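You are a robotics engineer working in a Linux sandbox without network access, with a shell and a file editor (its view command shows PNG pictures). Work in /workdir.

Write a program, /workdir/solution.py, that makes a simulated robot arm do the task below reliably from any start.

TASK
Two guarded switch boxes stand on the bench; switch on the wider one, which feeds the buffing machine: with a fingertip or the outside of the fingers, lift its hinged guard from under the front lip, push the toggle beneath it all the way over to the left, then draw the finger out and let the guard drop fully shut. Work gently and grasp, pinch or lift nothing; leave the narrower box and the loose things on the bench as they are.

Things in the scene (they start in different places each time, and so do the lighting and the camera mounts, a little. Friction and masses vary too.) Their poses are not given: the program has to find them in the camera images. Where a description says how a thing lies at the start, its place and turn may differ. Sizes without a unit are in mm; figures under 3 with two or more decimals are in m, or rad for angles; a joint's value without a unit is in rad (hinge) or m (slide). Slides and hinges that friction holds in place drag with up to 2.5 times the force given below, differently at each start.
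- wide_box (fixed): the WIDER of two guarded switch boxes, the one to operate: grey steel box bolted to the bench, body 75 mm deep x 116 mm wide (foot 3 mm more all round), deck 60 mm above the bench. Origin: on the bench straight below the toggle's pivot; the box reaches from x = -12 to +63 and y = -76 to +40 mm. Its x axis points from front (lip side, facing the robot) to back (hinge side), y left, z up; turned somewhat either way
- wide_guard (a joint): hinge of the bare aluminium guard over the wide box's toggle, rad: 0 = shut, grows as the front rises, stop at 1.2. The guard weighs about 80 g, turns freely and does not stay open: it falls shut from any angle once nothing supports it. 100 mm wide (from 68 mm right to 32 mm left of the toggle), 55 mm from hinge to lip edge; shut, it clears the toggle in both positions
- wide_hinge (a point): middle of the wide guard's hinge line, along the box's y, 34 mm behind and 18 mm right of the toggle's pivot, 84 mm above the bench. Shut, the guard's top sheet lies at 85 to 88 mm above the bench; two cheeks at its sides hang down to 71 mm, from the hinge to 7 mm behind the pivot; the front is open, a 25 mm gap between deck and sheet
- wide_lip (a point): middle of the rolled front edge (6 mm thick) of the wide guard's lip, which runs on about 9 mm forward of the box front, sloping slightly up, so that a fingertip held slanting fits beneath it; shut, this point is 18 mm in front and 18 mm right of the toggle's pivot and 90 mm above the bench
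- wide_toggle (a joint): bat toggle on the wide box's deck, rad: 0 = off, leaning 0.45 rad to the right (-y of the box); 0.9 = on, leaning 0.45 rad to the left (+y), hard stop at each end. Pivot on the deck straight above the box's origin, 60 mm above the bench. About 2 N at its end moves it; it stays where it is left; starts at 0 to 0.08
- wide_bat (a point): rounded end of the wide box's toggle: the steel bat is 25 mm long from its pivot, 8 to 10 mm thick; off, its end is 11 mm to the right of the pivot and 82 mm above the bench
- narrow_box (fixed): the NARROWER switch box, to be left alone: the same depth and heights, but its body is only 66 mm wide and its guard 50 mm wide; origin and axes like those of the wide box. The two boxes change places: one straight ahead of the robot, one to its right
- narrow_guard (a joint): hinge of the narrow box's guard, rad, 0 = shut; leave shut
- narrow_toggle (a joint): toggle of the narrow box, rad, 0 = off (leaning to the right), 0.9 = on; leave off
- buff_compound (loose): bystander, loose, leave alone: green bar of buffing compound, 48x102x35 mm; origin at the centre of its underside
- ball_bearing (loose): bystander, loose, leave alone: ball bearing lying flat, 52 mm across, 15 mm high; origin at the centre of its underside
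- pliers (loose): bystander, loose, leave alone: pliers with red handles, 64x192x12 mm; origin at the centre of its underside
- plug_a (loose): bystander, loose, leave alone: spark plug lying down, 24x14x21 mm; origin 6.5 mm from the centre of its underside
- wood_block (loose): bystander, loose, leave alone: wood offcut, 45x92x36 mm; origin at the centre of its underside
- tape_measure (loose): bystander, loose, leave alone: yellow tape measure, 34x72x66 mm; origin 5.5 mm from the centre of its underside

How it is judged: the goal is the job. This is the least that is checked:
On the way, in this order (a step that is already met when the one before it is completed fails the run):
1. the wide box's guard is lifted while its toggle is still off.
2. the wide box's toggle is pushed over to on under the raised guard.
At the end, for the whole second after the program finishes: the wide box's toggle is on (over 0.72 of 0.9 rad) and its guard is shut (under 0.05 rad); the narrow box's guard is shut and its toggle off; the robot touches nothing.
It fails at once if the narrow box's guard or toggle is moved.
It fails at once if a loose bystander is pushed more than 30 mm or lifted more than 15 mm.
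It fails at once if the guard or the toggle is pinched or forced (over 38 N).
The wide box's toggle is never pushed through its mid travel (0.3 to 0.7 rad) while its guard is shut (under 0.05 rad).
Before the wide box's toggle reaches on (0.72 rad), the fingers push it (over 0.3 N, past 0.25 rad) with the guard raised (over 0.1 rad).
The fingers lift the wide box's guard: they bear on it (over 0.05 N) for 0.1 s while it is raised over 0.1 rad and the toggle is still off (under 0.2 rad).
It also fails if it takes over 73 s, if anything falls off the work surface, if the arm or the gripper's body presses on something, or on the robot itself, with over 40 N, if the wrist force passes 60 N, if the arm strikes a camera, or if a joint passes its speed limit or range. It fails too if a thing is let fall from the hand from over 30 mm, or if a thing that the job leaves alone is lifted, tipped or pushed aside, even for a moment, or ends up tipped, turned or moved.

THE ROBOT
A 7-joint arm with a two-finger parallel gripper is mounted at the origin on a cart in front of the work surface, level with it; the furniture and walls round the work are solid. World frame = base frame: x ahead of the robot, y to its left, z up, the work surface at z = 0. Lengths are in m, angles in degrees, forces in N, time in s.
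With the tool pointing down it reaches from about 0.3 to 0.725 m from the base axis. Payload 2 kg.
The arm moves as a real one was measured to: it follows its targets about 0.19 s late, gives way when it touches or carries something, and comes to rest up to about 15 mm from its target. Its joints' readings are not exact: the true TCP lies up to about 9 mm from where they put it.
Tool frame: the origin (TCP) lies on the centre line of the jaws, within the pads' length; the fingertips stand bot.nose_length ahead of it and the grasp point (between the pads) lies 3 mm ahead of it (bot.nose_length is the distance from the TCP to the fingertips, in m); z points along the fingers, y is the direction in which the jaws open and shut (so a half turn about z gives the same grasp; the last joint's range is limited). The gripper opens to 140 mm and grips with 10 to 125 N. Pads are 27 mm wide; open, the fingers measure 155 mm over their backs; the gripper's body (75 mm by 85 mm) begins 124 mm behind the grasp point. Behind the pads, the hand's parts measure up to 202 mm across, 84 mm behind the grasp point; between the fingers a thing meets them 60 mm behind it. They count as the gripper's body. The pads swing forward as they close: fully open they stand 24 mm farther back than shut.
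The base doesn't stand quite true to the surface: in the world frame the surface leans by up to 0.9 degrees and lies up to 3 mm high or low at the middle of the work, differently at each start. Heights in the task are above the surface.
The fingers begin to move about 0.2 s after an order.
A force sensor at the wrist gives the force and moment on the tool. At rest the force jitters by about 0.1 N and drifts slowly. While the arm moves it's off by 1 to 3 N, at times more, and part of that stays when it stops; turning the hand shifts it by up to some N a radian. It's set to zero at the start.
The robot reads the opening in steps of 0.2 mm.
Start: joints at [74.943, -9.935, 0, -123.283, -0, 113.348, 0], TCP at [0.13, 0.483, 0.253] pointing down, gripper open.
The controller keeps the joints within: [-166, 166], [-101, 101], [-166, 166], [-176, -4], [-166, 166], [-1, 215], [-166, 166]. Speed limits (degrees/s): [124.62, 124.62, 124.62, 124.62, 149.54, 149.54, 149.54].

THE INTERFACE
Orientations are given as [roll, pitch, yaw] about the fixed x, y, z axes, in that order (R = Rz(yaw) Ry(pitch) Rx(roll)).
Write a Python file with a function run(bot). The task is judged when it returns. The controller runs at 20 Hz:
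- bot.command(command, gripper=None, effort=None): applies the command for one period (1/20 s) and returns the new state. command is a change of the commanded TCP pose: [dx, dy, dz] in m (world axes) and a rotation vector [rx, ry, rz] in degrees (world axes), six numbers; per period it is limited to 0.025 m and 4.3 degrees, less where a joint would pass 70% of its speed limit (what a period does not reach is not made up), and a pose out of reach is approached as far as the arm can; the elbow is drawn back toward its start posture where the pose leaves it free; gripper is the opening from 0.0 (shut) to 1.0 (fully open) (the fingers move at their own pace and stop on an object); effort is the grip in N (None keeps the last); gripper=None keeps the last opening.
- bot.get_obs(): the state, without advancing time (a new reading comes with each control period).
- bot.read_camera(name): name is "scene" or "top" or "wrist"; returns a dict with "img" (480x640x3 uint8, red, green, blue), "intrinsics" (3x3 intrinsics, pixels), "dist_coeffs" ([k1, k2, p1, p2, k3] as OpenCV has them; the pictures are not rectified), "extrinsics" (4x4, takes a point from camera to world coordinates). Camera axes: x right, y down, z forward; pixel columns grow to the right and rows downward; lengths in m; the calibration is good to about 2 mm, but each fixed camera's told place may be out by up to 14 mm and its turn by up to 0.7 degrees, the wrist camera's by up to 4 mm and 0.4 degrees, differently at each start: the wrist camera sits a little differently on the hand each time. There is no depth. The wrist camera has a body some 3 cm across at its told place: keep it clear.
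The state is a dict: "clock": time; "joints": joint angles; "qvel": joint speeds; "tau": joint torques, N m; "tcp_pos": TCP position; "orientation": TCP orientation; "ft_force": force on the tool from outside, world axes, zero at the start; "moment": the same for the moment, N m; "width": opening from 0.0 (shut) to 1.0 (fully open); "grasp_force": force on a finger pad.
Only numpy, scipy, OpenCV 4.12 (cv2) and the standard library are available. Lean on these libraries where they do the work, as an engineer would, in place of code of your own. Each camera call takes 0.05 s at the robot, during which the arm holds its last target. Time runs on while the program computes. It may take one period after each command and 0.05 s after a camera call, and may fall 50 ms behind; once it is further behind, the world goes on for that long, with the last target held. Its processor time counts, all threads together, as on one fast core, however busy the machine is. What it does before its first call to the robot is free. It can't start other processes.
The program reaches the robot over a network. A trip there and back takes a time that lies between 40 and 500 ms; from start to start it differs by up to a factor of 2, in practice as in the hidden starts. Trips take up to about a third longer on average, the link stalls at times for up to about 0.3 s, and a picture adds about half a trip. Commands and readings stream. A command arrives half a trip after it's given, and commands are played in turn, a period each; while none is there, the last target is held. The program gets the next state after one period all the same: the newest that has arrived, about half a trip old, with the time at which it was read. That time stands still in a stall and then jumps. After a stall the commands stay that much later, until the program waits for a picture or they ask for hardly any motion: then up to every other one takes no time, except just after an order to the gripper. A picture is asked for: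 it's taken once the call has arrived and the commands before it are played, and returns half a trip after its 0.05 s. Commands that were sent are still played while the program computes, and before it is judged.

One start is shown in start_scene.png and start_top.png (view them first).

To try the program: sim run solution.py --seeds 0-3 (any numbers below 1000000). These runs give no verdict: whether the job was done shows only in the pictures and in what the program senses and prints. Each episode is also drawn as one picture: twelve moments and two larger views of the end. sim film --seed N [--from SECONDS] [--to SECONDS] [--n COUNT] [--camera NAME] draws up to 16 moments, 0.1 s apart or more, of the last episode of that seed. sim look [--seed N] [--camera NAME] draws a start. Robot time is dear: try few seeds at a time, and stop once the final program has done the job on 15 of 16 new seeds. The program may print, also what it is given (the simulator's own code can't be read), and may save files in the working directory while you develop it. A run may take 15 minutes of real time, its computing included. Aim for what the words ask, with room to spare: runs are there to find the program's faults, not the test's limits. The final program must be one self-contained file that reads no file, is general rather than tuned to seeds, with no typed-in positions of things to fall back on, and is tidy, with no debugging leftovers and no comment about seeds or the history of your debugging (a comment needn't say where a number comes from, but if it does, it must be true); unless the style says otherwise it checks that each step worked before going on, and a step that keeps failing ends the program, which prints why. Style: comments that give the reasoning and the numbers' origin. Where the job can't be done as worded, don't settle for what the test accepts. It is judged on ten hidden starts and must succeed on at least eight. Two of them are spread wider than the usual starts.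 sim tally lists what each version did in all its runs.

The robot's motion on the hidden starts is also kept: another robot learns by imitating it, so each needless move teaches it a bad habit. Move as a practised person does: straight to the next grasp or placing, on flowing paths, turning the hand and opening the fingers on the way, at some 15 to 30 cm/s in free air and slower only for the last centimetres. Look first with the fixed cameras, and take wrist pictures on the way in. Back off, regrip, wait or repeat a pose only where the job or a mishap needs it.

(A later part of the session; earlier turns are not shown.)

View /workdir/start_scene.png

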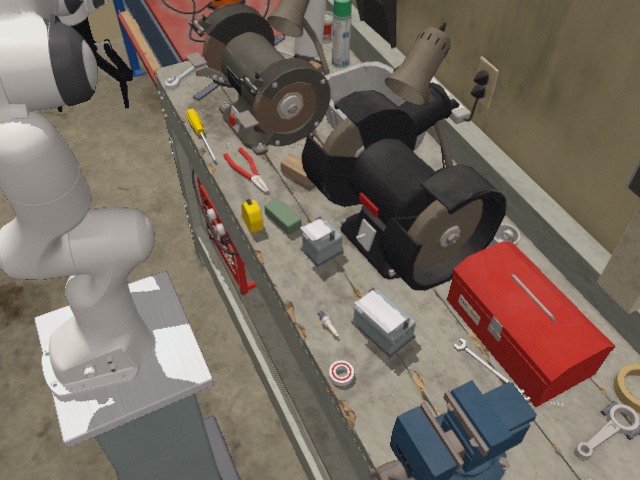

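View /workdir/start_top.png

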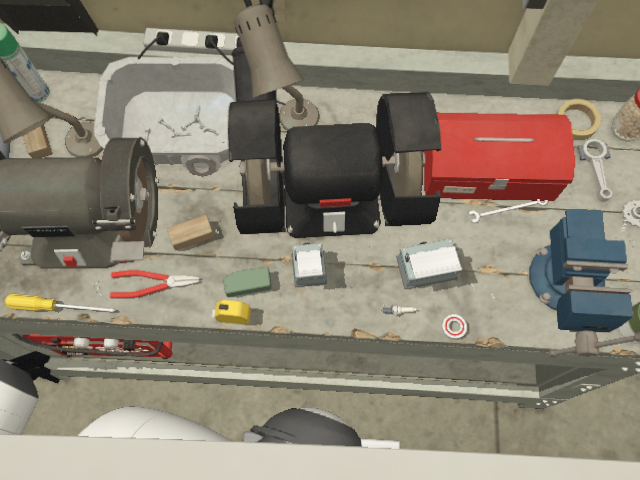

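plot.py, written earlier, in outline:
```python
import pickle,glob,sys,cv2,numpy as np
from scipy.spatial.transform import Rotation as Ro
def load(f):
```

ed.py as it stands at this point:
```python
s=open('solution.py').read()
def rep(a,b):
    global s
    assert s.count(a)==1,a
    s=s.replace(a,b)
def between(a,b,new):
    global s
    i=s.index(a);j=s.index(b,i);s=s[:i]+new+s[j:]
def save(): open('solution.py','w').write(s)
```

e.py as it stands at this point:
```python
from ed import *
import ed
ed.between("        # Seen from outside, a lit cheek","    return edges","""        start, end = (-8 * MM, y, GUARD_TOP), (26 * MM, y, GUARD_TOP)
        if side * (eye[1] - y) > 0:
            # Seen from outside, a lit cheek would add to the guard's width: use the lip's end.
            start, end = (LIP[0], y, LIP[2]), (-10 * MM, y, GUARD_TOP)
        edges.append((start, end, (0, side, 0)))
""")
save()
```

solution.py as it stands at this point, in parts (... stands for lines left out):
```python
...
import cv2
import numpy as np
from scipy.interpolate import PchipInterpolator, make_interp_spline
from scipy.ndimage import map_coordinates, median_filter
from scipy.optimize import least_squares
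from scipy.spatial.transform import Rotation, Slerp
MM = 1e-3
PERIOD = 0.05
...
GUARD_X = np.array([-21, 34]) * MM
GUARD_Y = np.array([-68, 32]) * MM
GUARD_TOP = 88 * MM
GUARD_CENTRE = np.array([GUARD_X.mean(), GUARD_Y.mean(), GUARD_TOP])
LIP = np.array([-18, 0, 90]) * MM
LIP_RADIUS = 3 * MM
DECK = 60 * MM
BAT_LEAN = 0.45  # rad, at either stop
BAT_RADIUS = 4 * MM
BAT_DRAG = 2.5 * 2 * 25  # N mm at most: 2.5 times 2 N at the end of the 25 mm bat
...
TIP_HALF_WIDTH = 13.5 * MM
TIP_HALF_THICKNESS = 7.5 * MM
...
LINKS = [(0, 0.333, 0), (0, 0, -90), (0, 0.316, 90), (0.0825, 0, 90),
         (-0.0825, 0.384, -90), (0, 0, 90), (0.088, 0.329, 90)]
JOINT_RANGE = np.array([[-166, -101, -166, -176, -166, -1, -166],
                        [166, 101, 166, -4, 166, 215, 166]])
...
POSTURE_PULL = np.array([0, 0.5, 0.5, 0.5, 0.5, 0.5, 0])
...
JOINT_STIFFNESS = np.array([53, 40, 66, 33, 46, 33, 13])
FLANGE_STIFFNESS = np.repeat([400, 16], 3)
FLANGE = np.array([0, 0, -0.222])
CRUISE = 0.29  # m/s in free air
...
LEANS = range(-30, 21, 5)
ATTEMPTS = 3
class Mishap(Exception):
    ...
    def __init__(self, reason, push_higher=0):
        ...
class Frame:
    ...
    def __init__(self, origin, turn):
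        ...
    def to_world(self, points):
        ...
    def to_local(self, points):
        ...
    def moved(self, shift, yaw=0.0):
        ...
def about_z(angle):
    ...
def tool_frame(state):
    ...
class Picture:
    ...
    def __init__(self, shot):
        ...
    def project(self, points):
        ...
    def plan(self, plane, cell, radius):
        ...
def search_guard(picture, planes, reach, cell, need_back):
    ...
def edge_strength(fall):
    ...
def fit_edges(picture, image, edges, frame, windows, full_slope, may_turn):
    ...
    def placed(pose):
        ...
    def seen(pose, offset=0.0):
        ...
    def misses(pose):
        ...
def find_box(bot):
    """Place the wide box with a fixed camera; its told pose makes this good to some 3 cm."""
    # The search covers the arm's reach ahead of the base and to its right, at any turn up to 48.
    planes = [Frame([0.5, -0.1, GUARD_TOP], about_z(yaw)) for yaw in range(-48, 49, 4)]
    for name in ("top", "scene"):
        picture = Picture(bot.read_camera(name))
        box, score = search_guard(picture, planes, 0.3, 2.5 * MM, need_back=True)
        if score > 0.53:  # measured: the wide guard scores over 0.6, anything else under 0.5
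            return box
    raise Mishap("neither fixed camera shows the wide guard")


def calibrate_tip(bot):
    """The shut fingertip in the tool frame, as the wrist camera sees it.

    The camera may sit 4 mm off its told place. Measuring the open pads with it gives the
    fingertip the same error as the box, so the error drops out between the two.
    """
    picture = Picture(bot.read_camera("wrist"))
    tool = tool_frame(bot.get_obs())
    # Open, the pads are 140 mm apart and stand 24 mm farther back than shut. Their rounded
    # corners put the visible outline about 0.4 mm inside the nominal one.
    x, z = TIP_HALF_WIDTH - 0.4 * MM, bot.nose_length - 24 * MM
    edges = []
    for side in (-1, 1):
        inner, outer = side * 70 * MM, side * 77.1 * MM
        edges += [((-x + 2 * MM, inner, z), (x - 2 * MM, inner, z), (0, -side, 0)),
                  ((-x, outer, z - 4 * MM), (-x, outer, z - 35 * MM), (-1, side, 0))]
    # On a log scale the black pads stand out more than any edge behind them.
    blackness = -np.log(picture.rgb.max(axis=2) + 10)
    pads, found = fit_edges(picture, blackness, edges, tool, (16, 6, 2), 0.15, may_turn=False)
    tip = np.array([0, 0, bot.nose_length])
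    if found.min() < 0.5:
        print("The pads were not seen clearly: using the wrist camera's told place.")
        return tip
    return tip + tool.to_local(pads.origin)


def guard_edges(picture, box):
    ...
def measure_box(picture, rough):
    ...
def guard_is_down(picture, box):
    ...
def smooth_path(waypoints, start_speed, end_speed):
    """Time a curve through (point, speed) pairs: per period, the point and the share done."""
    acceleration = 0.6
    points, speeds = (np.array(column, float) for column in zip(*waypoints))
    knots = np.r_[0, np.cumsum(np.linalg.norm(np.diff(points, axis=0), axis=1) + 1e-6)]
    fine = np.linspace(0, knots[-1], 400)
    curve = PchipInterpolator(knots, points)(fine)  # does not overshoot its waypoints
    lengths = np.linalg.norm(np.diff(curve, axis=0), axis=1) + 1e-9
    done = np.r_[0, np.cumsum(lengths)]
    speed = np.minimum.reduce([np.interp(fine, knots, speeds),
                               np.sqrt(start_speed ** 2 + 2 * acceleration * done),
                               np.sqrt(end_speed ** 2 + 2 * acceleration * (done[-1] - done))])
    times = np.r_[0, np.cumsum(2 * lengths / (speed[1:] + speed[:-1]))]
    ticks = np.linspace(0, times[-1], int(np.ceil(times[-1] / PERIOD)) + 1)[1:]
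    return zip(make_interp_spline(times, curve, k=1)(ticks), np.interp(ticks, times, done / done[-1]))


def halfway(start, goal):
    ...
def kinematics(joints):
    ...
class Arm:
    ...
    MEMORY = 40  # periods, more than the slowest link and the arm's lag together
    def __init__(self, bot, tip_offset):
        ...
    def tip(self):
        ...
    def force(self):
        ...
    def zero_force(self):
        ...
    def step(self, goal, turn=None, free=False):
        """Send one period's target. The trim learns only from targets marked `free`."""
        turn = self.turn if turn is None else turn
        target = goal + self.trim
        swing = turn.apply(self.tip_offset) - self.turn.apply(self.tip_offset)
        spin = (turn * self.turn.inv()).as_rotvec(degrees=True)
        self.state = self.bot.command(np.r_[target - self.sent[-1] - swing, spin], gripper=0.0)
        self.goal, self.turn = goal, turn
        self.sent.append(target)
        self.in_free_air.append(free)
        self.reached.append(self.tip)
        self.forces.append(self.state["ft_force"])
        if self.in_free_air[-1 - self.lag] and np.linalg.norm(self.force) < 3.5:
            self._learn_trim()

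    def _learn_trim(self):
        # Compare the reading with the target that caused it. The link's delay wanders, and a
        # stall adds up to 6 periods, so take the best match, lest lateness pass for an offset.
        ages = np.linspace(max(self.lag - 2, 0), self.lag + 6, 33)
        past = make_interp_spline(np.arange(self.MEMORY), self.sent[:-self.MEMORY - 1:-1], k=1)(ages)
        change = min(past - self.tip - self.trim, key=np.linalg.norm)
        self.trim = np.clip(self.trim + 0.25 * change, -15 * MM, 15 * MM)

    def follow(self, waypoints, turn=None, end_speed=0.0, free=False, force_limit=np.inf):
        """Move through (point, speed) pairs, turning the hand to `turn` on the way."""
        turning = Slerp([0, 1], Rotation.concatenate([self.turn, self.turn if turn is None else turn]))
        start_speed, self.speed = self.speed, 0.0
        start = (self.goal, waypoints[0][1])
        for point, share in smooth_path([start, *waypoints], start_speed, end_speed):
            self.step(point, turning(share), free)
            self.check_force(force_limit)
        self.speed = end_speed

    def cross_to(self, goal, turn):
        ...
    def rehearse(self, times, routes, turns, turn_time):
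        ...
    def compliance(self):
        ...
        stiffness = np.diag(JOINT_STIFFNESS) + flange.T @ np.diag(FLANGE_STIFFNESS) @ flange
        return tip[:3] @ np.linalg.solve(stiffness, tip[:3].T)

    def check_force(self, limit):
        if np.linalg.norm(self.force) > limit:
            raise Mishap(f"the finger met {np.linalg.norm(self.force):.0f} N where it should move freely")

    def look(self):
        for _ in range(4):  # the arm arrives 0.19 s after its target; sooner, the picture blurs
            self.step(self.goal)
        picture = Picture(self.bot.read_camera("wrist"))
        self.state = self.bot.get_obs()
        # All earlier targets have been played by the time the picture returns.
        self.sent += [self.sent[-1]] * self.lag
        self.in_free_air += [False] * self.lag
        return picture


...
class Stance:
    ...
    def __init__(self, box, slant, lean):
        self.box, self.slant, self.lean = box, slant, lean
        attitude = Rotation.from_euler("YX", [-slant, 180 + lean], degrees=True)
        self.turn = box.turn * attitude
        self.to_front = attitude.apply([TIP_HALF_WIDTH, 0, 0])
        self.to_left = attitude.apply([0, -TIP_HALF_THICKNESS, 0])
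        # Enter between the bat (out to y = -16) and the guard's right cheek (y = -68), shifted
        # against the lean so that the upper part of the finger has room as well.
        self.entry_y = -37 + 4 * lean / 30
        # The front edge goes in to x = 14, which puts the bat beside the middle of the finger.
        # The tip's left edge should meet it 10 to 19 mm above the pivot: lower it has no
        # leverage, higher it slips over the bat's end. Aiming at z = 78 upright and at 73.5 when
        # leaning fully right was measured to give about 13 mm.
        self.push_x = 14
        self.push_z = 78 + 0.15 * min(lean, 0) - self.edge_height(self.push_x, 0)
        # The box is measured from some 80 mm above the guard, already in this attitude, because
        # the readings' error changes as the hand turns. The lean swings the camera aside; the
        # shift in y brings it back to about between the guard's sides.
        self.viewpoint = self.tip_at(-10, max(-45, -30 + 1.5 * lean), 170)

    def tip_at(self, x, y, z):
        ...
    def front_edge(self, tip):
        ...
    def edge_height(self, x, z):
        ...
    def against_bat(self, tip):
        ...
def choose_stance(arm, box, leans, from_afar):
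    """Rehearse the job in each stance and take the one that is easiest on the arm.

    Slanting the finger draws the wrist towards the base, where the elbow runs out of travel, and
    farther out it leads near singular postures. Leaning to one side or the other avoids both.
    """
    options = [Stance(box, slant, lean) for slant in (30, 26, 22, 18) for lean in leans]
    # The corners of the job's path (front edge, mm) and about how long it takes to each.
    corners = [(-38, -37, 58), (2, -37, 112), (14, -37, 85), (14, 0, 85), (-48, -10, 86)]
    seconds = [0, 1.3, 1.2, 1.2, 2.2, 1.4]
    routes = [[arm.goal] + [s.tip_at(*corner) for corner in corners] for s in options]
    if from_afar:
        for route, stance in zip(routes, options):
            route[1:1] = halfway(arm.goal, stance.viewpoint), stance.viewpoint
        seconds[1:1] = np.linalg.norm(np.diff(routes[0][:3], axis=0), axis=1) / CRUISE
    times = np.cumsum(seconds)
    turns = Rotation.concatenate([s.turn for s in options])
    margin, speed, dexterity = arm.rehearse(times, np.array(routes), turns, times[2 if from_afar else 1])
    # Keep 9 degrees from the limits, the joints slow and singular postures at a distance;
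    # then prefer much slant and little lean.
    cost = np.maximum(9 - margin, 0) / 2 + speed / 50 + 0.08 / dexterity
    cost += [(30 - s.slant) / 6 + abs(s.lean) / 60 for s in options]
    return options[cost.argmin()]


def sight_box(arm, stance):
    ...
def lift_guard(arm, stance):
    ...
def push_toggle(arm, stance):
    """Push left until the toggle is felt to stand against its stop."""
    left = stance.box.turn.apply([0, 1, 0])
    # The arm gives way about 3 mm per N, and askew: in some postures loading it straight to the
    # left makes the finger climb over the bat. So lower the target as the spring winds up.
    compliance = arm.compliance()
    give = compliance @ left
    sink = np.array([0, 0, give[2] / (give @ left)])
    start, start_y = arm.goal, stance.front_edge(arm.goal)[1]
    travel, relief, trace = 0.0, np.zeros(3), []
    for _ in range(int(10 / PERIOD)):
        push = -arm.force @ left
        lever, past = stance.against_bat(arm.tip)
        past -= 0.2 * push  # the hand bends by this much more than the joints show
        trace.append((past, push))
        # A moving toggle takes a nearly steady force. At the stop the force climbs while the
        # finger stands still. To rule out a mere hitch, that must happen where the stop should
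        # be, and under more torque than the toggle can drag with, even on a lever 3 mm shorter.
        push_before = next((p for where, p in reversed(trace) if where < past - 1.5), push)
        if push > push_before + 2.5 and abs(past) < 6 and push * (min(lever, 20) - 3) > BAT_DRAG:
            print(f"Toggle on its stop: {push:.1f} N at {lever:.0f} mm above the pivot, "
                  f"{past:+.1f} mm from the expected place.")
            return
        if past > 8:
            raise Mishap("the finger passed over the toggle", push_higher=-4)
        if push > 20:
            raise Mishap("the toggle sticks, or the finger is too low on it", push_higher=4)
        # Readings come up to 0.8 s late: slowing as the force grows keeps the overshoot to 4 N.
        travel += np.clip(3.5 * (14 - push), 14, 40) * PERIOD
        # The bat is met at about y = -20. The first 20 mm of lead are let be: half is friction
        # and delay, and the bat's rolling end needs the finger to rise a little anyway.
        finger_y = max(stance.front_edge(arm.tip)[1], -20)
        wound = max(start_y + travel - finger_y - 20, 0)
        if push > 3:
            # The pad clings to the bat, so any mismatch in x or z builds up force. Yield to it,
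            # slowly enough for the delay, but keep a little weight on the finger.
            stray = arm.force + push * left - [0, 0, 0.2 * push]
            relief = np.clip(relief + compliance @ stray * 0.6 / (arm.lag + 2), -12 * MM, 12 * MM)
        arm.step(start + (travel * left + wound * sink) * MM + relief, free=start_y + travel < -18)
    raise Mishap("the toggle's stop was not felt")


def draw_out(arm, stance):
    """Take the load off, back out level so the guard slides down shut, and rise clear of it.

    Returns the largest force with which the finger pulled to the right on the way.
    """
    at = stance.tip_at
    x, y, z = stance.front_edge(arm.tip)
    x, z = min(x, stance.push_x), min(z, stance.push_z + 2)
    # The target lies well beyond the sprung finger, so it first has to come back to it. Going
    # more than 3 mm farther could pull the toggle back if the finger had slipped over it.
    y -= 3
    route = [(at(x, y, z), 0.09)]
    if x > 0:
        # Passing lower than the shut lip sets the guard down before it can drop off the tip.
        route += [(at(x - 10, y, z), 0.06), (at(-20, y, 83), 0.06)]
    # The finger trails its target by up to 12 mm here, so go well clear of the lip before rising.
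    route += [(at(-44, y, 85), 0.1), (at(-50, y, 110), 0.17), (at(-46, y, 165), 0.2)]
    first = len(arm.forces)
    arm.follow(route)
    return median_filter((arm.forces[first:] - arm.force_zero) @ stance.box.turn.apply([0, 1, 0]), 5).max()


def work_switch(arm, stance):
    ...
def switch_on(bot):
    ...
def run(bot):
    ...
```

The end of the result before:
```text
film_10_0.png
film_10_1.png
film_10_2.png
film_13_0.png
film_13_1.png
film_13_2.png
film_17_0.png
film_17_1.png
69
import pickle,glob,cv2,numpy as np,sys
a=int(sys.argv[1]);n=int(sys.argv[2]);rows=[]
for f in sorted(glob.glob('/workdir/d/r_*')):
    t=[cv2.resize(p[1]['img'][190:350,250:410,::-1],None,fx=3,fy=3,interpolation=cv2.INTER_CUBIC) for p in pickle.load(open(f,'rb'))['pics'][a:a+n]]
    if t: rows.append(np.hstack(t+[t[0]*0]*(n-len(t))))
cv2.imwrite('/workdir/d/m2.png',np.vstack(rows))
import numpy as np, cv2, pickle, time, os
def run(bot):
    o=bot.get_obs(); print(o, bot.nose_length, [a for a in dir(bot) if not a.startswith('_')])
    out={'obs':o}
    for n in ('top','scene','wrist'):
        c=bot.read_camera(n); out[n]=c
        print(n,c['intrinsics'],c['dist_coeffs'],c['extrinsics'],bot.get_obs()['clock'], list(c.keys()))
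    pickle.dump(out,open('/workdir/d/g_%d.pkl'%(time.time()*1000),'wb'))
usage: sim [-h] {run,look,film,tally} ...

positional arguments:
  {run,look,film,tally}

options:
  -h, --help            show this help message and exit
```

```bash
cd /workdir && ls d old | head -30; ls pics | cut -d_ -f1 | sort | uniq -c; sim run -h; cat > t19.py <<'E'
from plot import *
import solution as S
from solution import *
import pickle,time
np.set_printoptions(precision=3,suppress=True)
planes=[Frame([0.5,-0.1,GUARD_TOP],about_z(y)) for y in range(-48,49,4)]
shots=[];seen=set()
for f in sum([sorted(glob.glob(g+'/r_*')) for g in('d','old','keep','tch','tch0','tch1')],[]):
    try: d=pickle.load(open(f,'rb'));c=[p[1] for p in d['pics'] if p[0]=='top'][0]
    except Exception as e: continue
    k=round(float(c['extrinsics'][0,3]),5)
    if k not in seen: seen.add(k);shots.append(('top',c))
for f in glob.glob('*/g_*.pkl'):
    d=pickle.load(open(f,'rb'));shots+=[('top',d['top']),('scene',d['scene'])]
for n,c in shots:
    p=Picture(c);t=time.process_time();b,s=search_guard(p,planes,0.35,2.5*MM,True);t=time.process_time()-t
    q=p.project(b.to_world(np.array([(x,y,.088) for x,y in((-.04,-.085),(-.04,.05),(.05,.05),(.05,-.085))])))
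    m=np.zeros((480,640),'u1');cv2.fillPoly(m,[q.astype('i4')],255)
    p.whiteness=cv2.inpaint(p.whiteness.astype('u1'),m,3,cv2.INPAINT_TELEA).astype('f4')
    b2,s2=search_guard(p,planes,0.35,2.5*MM,True)
    print(n,b.origin,'%.0f %.2f'%(b.turn.as_rotvec(degrees=True)[2],s),'runner-up',b2.origin,'%.2f  t %.2f'%(s2,t))
E
python3 t19.py
```

```text
d:
e_1799217025265.pkl
e_1799217025979.pkl
fp.png
g_1799216636636.pkl
g_1799216637441.pkl
m.png
m2.png
r_1799220347103.pkl
r_1799220350660.pkl
r_1799220351369.pkl
r_1799220354276.pkl
r_1799220383278.pkl
r_1799220383955.pkl
xz.png

old:
r_1799217699099.pkl
r_1799217730563.pkl
r_1799217733312.pkl
r_1799217884920.pkl
r_1799217887058.pkl
r_1799217922439.pkl
r_1799218306721.pkl
r_1799218310909.pkl
r_1799218319220.pkl
r_1799218777154.pkl
r_1799218779311.pkl
r_1799218780928.pkl
r_1799218821863.pkl
     60 film
      8 look
      1 part
usage: sim run [-h] [--seeds SEEDS] [--film] program

positional arguments:
  program

options:
  -h, --help     show this help message and exit
  --seeds SEEDS
  --film
top [0.444 0.065 0.   ] 4 0.78 runner-up [ 0.487 -0.342  0.   ] 0.46  t 0.13
top [0.468 0.044 0.   ] 4 0.81 runner-up [ 0.598 -0.018  0.   ] 0.36  t 0.12
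top [ 0.461 -0.327  0.   ] 0 0.67 runner-up [ 0.47  -0.064 -0.   ] 0.32  t 0.13
top [ 0.483 -0.162  0.   ] 0 0.77 runner-up [ 0.426  0.13  -0.   ] 0.43  t 0.13
top [0.458 0.018 0.   ] 4 0.90 runner-up [ 0.554 -0.188 -0.   ] 0.40  t 0.13
top [ 0.493 -0.308 -0.   ] -16 0.69 runner-up [ 0.54  -0.106  0.   ] 0.42  t 0.13
top [ 0.515 -0.251  0.   ] 8 0.74 runner-up [0.566 0.003 0.   ] 0.34  t 0.12
top [ 0.48  -0.005  0.   ] -4 0.77 runner-up [ 0.091 -0.093  0.   ] 0.42  t 0.13
top [0.475 0.065 0.   ] -4 0.83 runner-up [ 0.582 -0.243  0.   ] 0.44  t 0.15
top [ 0.465 -0.208 -0.   ] 16 0.78 runner-up [ 0.578 -0.04   0.   ] 0.34  t 0.14
top [0.436 0.14  0.   ] 0 0.66 runner-up [ 0.095 -0.079  0.   ] 0.38  t 0.13
top [ 0.447 -0.299  0.   ] 4 0.79 runner-up [ 0.573 -0.019  0.   ] 0.36  t 0.14
top [ 0.517 -0.227 -0.   ] 16 0.81 runner-up [0.515 0.023 0.   ] 0.35  t 0.14
top [ 0.463 -0.104  0.   ] -8 0.71 runner-up [ 0.631 -0.255  0.   ] 0.32  t 0.13
top [ 0.448  0.077 -0.   ] -16 0.84 runner-up [ 0.619 -0.257  0.   ] 0.44  t 0.13
top [ 0.453 -0.08   0.   ] -20 0.84 runner-up [ 0.553 -0.176  0.   ] 0.39  t 0.13
top [ 0.555 -0.209 -0.   ] 24 0.78 runner-up [ 0.594 -0.026  0.   ] 0.37  t 0.13
top [ 0.57  -0.246  0.   ] 8 0.78 runner-up [ 0.085 -0.085  0.   ] 0.40  t 0.13
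top [ 0.456 -0.208  0.   ] 4 0.86 runner-up [0.528 0.153 0.   ] 0.36  t 0.13
top [0.469 0.104 0.   ] -8 0.75 runner-up [ 0.559 -0.356  0.   ] 0.55  t 0.13
top [ 0.515 -0.251  0.   ] 8 0.74 runner-up [0.566 0.003 0.   ] 0.34  t 0.14
scene [ 0.535 -0.271  0.   ] 8 0.69 runner-up [0.581 0.017 0.   ] 0.38  t 0.13
top [0.475 0.065 0.   ] -4 0.83 runner-up [ 0.582 -0.243  0.   ] 0.44  t 0.14
scene [0.468 0.078 0.   ] -4 0.83 runner-up [ 0.543 -0.273  0.   ] 0.38  t 0.13
```

```bash
cd /workdir && cat > e.py <<'E'
from ed import *
import ed
ed.between("    for name in (\"top\", \"scene\"):","\n\ndef calibrate_tip","""    sightings = []
    for name in ("top", "scene"):
        picture = Picture(bot.read_camera(name))
        sightings.append(search_guard(picture, planes, 0.35, 2.5 * MM, need_back=True))
        box, score = max(sightings, key=lambda sighting: sighting[1])
        if score > 0.62:  # measured: the wide guard scores 0.66 to 0.9, other things up to 0.55
            break
    if score < 0.5:  # anything better is worth the closer look with the wrist camera
        raise Mishap("neither fixed camera shows the wide guard")
    return box
""")
ed.between("        # leverage, higher it slips","        # The box is measured from","""        # leverage, higher it slips over the bat's end. The lean changes both the readings' error
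        # and the arm's sag; the heights aimed at were chosen from measured contacts to offset that.
        self.push_x = 14
        aim = np.interp(lean, (-30, 0, 20), (73.5, 78, 79.5))
        self.push_z = aim - self.edge_height(self.push_x, 0)
""")
save()
E
python3 e.py; cat t13.py
```

```text
from t12 import *
import time
Bot.get_obs=lambda s:dict(tcp_pos=s.p.copy(),orientation=s.R.as_euler('xyz',degrees=True),ft_force=np.zeros(3),joints=s.q)
def sim(p):
    x,y,w=p;b=Bot();arm=S.Arm(b,np.array([0,0,.022]));box=S.Frame([x,y,0],S.about_z(w));rng=np.random.default_rng(int(abs(x*1000+y*100+w)))
    t=time.process_time();st=S.choose_stance(arm,box.moved(np.r_[rng.normal(0,.012,2),0],rng.normal(0,2)),S.LEANS,True);t=time.process_time()-t
    arm.cross_to(st.viewpoint,st.view_turn);n=len(b.Q);s0=st.slant,st.lean;t2=time.process_time()
    st=S.choose_stance(arm,box,[l for l in S.LEANS if abs(l-st.lean)<=10],False);t2=time.process_time()-t2
    S.lift_guard(arm,st);arm.follow([(st.tip_at(16,5,82),.03)]);S.draw_out(arm,st)
    Q=np.array(b.Q);V=np.abs(np.diff(Q,axis=0))*20
    return '%d,%3d>%d,%3d m%2.0f %3.0f/%3.0f'%(*s0,st.slant,st.lean,np.minimum(Q-LO,HI-Q).min(),V[:n].max(),V[n:].max()),t,t2
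ps=((.42,0),(.45,0),(.44,.12),(.46,-.1),(.5,0),(.44,-.2),(.5,-.2),(.46,-.28),(.53,-.28),(.56,-.22),(.58,-.33));ws=(-35,-20,-10,0,10,25)
r=Pool(4).map(sim,[(*p,w) for p in ps for w in ws]);print(r[0])
for i,p in enumerate(ps): print('%14s'%str(p),*[v[0]+' |' for v in r[i*6:i*6+6]])
```

```bash
cd /workdir && sed -i 's/st.view_turn/st.turn/; s/<=10\]/<=5]/' t13.py && sed -i 's/^ps=.*/ps=((.40,0),(.42,.05),(.45,0),(.43,.17),(.5,.15),(.46,-.1),(.41,-.12),(.5,0),(.41,-.2),(.5,-.2),(.43,-.36),(.53,-.34),(.6,-.2),(.6,-.35));ws=(-35,-20,-5,10,25,38)/' t13.py && python3 t13.py
```

```text
('30,-20>30,-20 m11  50/ 26', 0.214600249, 0.09667121899999997)
      (0.4, 0) 30,-20>30,-20 m11  50/ 26 | 30,-30>30,-30 m 9  44/ 31 | 18,-30>18,-30 m 7  34/ 30 | 18, 20>18, 20 m 4  38/ 35 | 30, 15>30, 20 m 7  36/ 37 | 30,  5>30, 10 m 7  40/ 34 |
  (0.42, 0.05) 30,-15>30,-15 m13  50/ 27 | 30,-20>30,-25 m12  48/ 32 | 30,-30>30,-30 m 8  42/ 30 | 18, 20>18, 20 m 4  32/ 35 | 22, 20>30, 20 m 5  36/ 41 | 30, 15>30, 15 m11  39/ 37 |
     (0.45, 0) 30,-15>30,-20 m17  45/ 29 | 30,-30>30,-25 m13  36/ 27 | 30,-30>30,-30 m 7  34/ 40 | 22, 20>26, 20 m 6  29/ 41 | 30, 10>30, 15 m10  35/ 42 | 30,  5>30,  5 m 9  38/ 39 |
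  (0.43, 0.17) 30, -5>30, -5 m19  68/ 23 | 30,-15>30,-10 m15  52/ 27 | 30,-20>30,-25 m18  55/ 29 | 30,-30>30,-25 m10  47/ 33 | 26,-30>26,-30 m 7  41/ 44 | 30, 15>30, 20 m10  41/ 48 |
   (0.5, 0.15) 30,-10>30,-10 m31  58/ 20 | 30,-15>30,-15 m26  52/ 24 | 30,-25>30,-20 m23  46/ 27 | 30,-30>30,-25 m18  47/ 35 | 30,-30>30,-30 m13  51/ 50 | 30, 15>30, 10 m15  42/ 59 |
  (0.46, -0.1) 30,-25>30,-25 m19  38/ 24 | 30,-30>30,-25 m 9  31/ 36 | 26, 20>26, 20 m 7  32/ 43 | 30, 15>30, 10 m 6  32/ 47 | 30,  0>30,  0 m 7  35/ 47 | 30,  0>30,  0 m16  39/ 44 |
 (0.41, -0.12) 30,-25>30,-25 m 9  38/ 29 | 22,-30>22,-30 m 8  33/ 31 | 22, 20>22, 20 m 6  38/ 33 | 30, 15>30, 15 m 7  38/ 37 | 30, 10>30,  5 m 8  35/ 32 | 30,  0>30,  0 m12  40/ 34 |
      (0.5, 0) 30,-20>30,-15 m22  39/ 26 | 30,-30>30,-25 m22  38/ 25 | 30,-30>30,-25 m14  38/ 38 | 30,-30>30,-30 m 8  42/ 53 | 30, 10>30,  5 m 9  34/ 55 | 30,  0>30,  0 m12  36/ 51 |
  (0.41, -0.2) 30,-30>30,-25 m 8  33/ 35 | 30,-30>22,-30 m 7  36/ 36 | 30, 15>30, 15 m 7  38/ 42 | 30,  0>30,  5 m 8  35/ 42 | 30,  0>30,  0 m11  36/ 38 | 30, 10>30,  5 m20  42/ 43 |
   (0.5, -0.2) 30,-30>30,-25 m24  29/ 28 | 30,-30>30,-25 m17  30/ 43 | 30, 20>30, 20 m18  39/ 51 | 30, 10>30, 10 m19  39/ 55 | 30,  0>30,  0 m21  45/ 59 | 30,  0>30, -5 m22  47/ 50 |
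 (0.43, -0.36) 30, 20>30, 20 m11  38/ 60 | 30, 15>30, 15 m14  46/ 52 | 30,  5>30,  5 m16  42/ 52 | 30,  0>30,  0 m17  52/ 48 | 30,-10>30, -5 m16  54/ 41 | 30,-15>30,-10 m16  58/ 36 |
 (0.53, -0.34) 30,-30>30,-25 m28  28/ 31 | 30,-30>30,-30 m22  32/ 43 | 30,  5>30,  0 m20  59/ 66 | 30,-10>30,-10 m20  80/ 71 | 30,-15>30,-10 m20  82/ 43 | 30,-25>30,-20 m19  75/ 45 |
   (0.6, -0.2) 30,-25>30,-20 m33  25/ 24 | 30,-30>30,-25 m31  26/ 32 | 30,-30>30,-30 m25  32/ 44 | 26,  0>30,  0 m24  56/ 66 | 22,  5>30,  0 m29  62/ 38 | 30,-15>30,-20 m21  73/ 75 |
  (0.6, -0.35) 30,-30>30,-25 m33  26/ 24 | 30,-30>30,-25 m28  28/ 40 | 30,-25>26,-20 m24  30/ 29 | 26,-30>30,-25 m17  30/406 | 18,  0>30,  0 m32  54/ 25 | 30,-25>30,-20 m20 103/ 34 |
```

```bash
cd /workdir && cat > e.py <<'E'
from ed import *
import ed
ed.rep("        # Readings come up to 0.8 s late: slowing as the force grows keeps the overshoot to 4 N.","        # Readings come up to 0.8 s late: slowing as the force grows keeps the overshoot near 4 N.")
ed.rep("""    return zip(make_interp_spline(times, curve, k=1)(ticks), np.interp(ticks, times, done / done[-1]))""","""    shares = np.interp(ticks, times, done / done[-1])
    return zip(make_interp_spline(times, curve, k=1)(ticks), shares)""")
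ed.rep("""        past = make_interp_spline(np.arange(self.MEMORY), self.sent[:-self.MEMORY - 1:-1], k=1)(ages)
""","""        newest_first = self.sent[:-self.MEMORY - 1:-1]
        past = make_interp_spline(np.arange(self.MEMORY), newest_first, k=1)(ages)
""")
ed.rep("""        turning = Slerp([0, 1], Rotation.concatenate([self.turn, self.turn if turn is None else turn]))
""","""        turn = self.turn if turn is None else turn
        turning = Slerp([0, 1], Rotation.concatenate([self.turn, turn]))
""")
ed.rep("""        if np.linalg.norm(self.force) > limit:
            raise Mishap(f"the finger met {np.linalg.norm(self.force):.0f} N where it should move freely")
""","""        force = np.linalg.norm(self.force)
        if force > limit:
            raise Mishap(f"the finger met {force:.0f} N where it should move freely")
""")
ed.rep("""    margin, speed, dexterity = arm.rehearse(times, np.array(routes), turns, times[2 if from_afar else 1])
""","""    turn_time = times[2 if from_afar else 1]
    margin, speed, dexterity = arm.rehearse(times, np.array(routes), turns, turn_time)
""")
ed.rep("""    return median_filter((arm.forces[first:] - arm.force_zero) @ stance.box.turn.apply([0, 1, 0]), 5).max()
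""","""    pulls = (arm.forces[first:] - arm.force_zero) @ stance.box.turn.apply([0, 1, 0])
    return median_filter(pulls, 5).max()
""")
ed.rep("""    def look(self):
""","""    def look(self):
        \"\"\"A wrist picture from where the last move ended.\"\"\"
""")
save()
E
python3 e.py; awk 'length>100{print FILENAME": "FNR": "length}' solution.py; for w in $(grep -oE '^[A-Z_]+ =' solution.py | tr -d ' =' ) ; do c=$(grep -cw $w solution.py); [ $c -lt 2 ] && echo unused $w; done; md5sum solution.py; sim run solution.py --seeds 100-103
```

```text
de839d5c0ea50cd3f94c258f210b9ece  solution.py
seed 100: ran (15.28 s, 0.44 s of it while the program computed)
  peaks (forces smoothed over 0.04 s; joint_speed as a share of its limit): {'wrist_N': 14.77, 'joint_speed': 0.4}
  printed:
    Toggle on its stop: 12.6 N at 21 mm above the pivot, -1.4 mm from the expected place.
    The wide box is switched on and its guard is shut.
seed 101: ran (16.03 s, 0.42 s of it while the program computed)
  peaks (forces smoothed over 0.04 s; joint_speed as a share of its limit): {'wrist_N': 13.66, 'joint_speed': 0.51}
  printed:
    Toggle on its stop: 11.7 N at 19 mm above the pivot, -3.3 mm from the expected place.
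    The wide box is switched on and its guard is shut.
seed 102: ran (15.01 s, 0.34 s of it while the program computed)
  peaks (forces smoothed over 0.04 s; joint_speed as a share of its limit): {'wrist_N': 13.63, 'joint_speed': 0.3}
  printed:
    Toggle on its stop: 10.4 N at 16 mm above the pivot, -0.0 mm from the expected place.
    The wide box is switched on and its guard is shut.
seed 103: ran (16.62 s, 0.3 s of it while the program computed)
  peaks (forces smoothed over 0.04 s; joint_speed as a share of its limit): {'wrist_N': 14.79, 'joint_speed': 0.49}
  printed:
    Toggle on its stop: 11.7 N at 14 mm above the pivot, +0.4 mm from the expected place.
    The wide box is switched on and its guard is shut.
seed 100 drawn, picture: /workdir/pics/film_66_100.png
seed 101 drawn, picture: /workdir/pics/film_66_101.png
seed 102 drawn, picture: /workdir/pics/film_66_102.png
seed 103 drawn, picture: /workdir/pics/film_66_103.png
4 run
```

View /workdir/pics/film_66_101.png

```bash
cd /workdir && sim film --seed 101 --camera wrist --from 8 --to 16 --n 16; sim film -h
```

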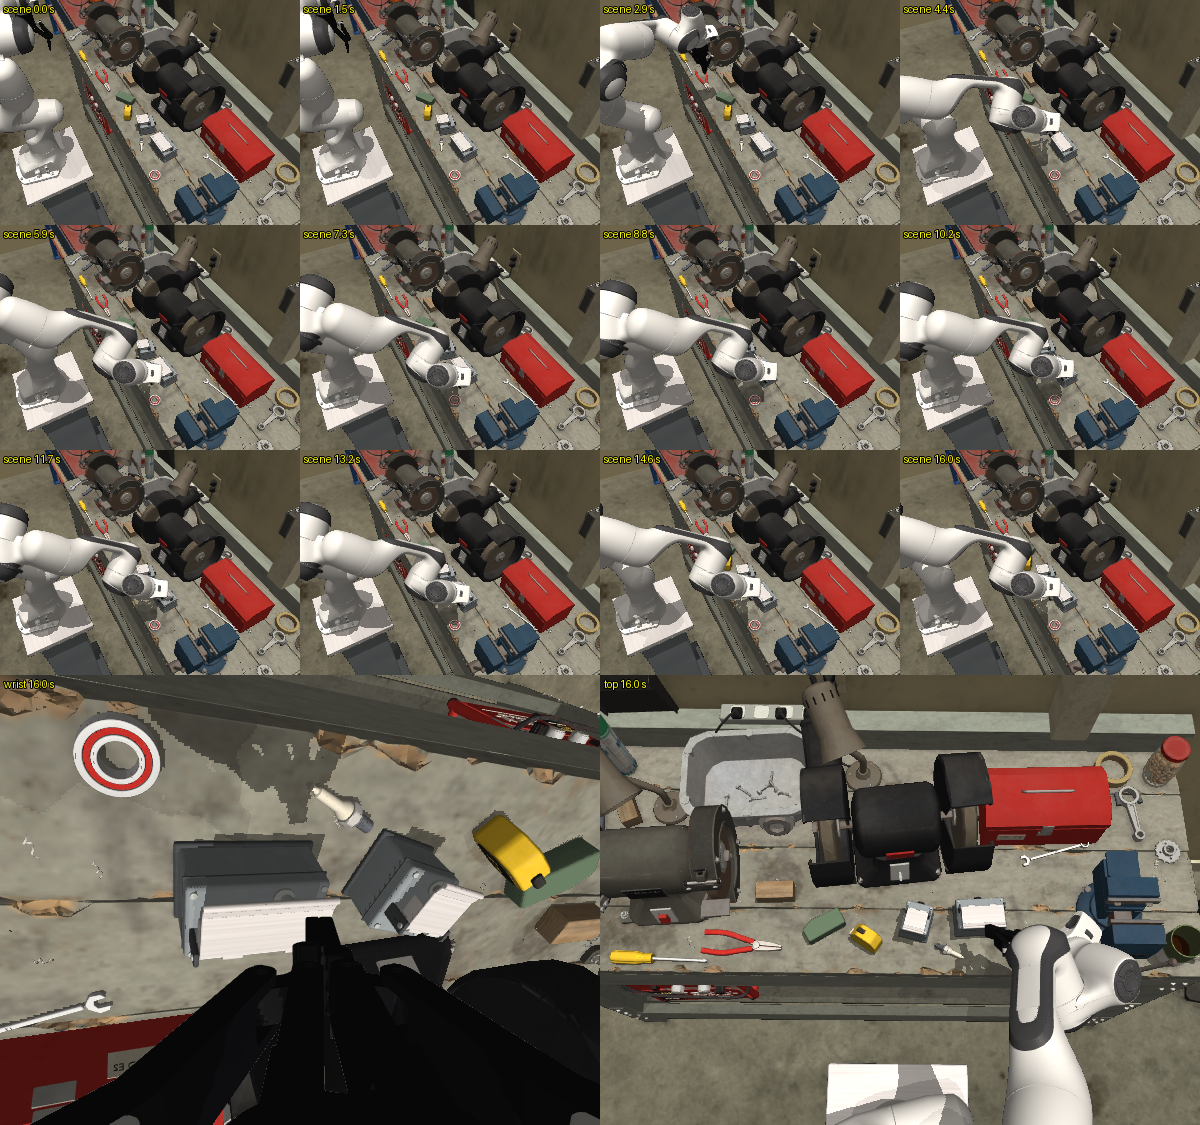

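```text
picture: /workdir/pics/part_1_101.png
usage: sim film [-h] [--seed SEED] [--from START] [--to STOP] [--n N]
                [--camera CAMERA]

options:
  -h, --help       show this help message and exit
  --seed SEED
  --from START
  --to STOP
  --n N
  --camera CAMERA
```

View /workdir/pics/part_1_101.png

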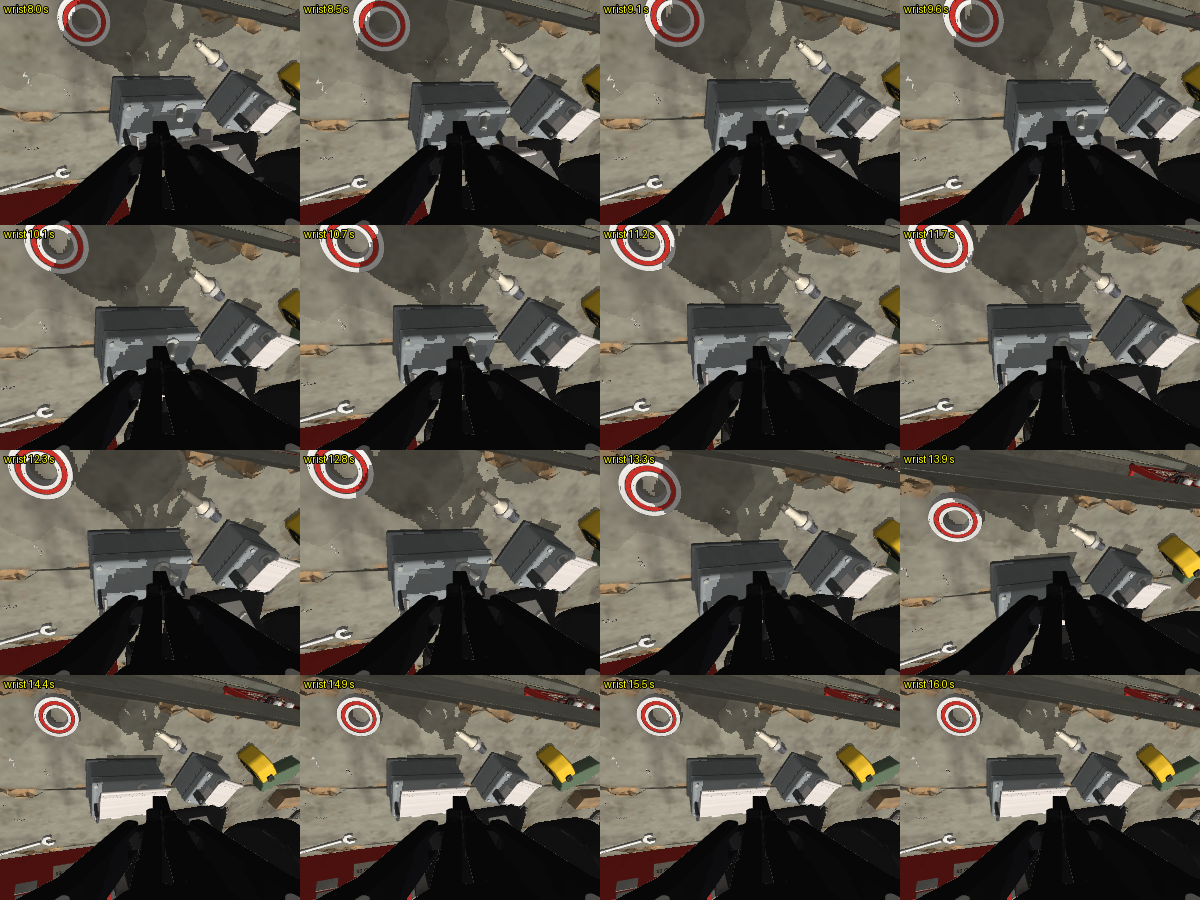

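```bash
cd /workdir && sim film --seed 101 --camera wrist --from 12.6 --to 13.2 --n 4; python3 -c "
import cv2,glob
for f in sorted(glob.glob('pics/part_*')): print(f,cv2.imread(f).shape)"
```

```text
picture: /workdir/pics/part_2_101.png
pics/part_0_11.png (900, 1200, 3)
pics/part_1_101.png (900, 1200, 3)
pics/part_2_101.png (900, 1200, 3)
```

View /workdir/pics/part_2_101.png

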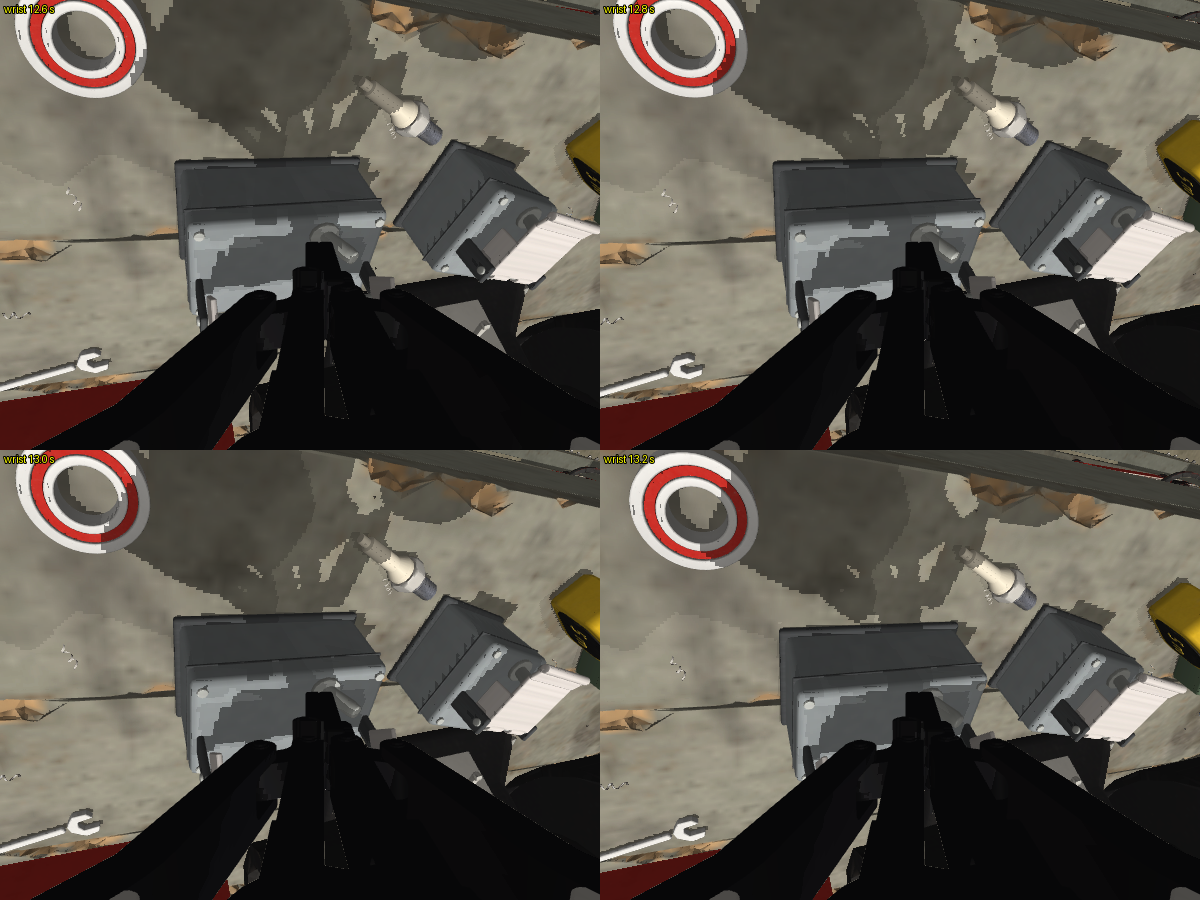

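```bash
cd /workdir && sim run solution.py --seeds 104-109 | tee v1.txt | grep -v drawn
```

```text
seed 104: ran (13.65 s, 0.35 s of it while the program computed)
  peaks (forces smoothed over 0.04 s; joint_speed as a share of its limit): {'wrist_N': 12.11, 'joint_speed': 0.26}
  printed:
    Toggle on its stop: 8.7 N at 18 mm above the pivot, -5.8 mm from the expected place.
    The wide box is switched on and its guard is shut.
seed 105: ran (15.13 s, 0.21 s of it while the program computed)
  peaks (forces smoothed over 0.04 s; joint_speed as a share of its limit): {'wrist_N': 12.08, 'joint_speed': 0.31}
  printed:
    The pads were not seen clearly: using the wrist camera's told place.
    Toggle on its stop: 8.7 N at 18 mm above the pivot, -2.2 mm from the expected place.
    The wide box is switched on and its guard is shut.
seed 106: ran (15.32 s, 0.28 s of it while the program computed)
  peaks (forces smoothed over 0.04 s; joint_speed as a share of its limit): {'wrist_N': 13.29, 'joint_speed': 0.29}
  printed:
    Toggle on its stop: 10.4 N at 16 mm above the pivot, -0.3 mm from the expected place.
    The wide box is switched on and its guard is shut.
seed 107: ran (17.1 s, 0.2 s of it while the program computed)
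  peaks (forces smoothed over 0.04 s; joint_speed as a share of its limit): {'wrist_N': 17.68, 'joint_speed': 0.55}
  printed:
    Toggle on its stop: 15.5 N at 20 mm above the pivot, -3.6 mm from the expected place.
    The wide box is switched on and its guard is shut.
seed 108: ran (14.82 s, 0.16 s of it while the program computed)
  peaks (forces smoothed over 0.04 s; joint_speed as a share of its limit): {'wrist_N': 15.93, 'joint_speed': 0.37}
  printed:
    Toggle on its stop: 11.0 N at 17 mm above the pivot, +0.4 mm from the expected place.
    The wide box is switched on and its guard is shut.
seed 109: ran (29.26 s, 0.33 s of it while the program computed)
  peaks (forces smoothed over 0.04 s; joint_speed as a share of its limit): {'wrist_N': 25.68, 'joint_speed': 0.43}
  printed:
    Attempt 1: the toggle sticks, or the finger is too low on it.
    Toggle on its stop: 13.4 N at 19 mm above the pivot, -2.7 mm from the expected place.
    The wide box is switched on and its guard is shut.
6 run
```

```bash
cd /workdir && cat > crop.py <<'E'
import sys,subprocess,cv2,numpy as np
rows=[]
for a in sys.argv[1:]:
    s,T=a.split(':');T=float(T)
    o=subprocess.run(f'sim film --seed {s} --camera wrist --from {T-4.2:.1f} --to {T-2.7:.1f} --n 4',shell=True,capture_output=True,text=True).stdout
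    im=cv2.imread(o.split()[-1]);t=[]
    for r in(0,450):
        for c in(0,600):
            k=im[r+195:r+295,c+285:c+385].astype('f4');k=(255*(k/max(np.percentile(k,99),1))**.7).clip(0,255).astype('u1')
            t.append(cv2.resize(k,None,fx=2.2,fy=2.2,interpolation=cv2.INTER_CUBIC))
    t=np.hstack(t);cv2.putText(t,s,(3,18),0,.7,(0,255,255),2);rows.append(t)
if len(rows)%2: rows.append(rows[0]*0)
cv2.imwrite('d/m2.png',np.vstack([np.hstack([rows[i],np.full((220,12,3),255,'u1'),rows[i+1]]) for i in range(0,len(rows),2)]))
E
python3 crop.py 100:15.28 101:16.03 102:15.01 103:16.62 104:13.65 105:15.13 106:15.32 107:17.1 108:14.82 109:29.26
```

View /workdir/d/m2.png

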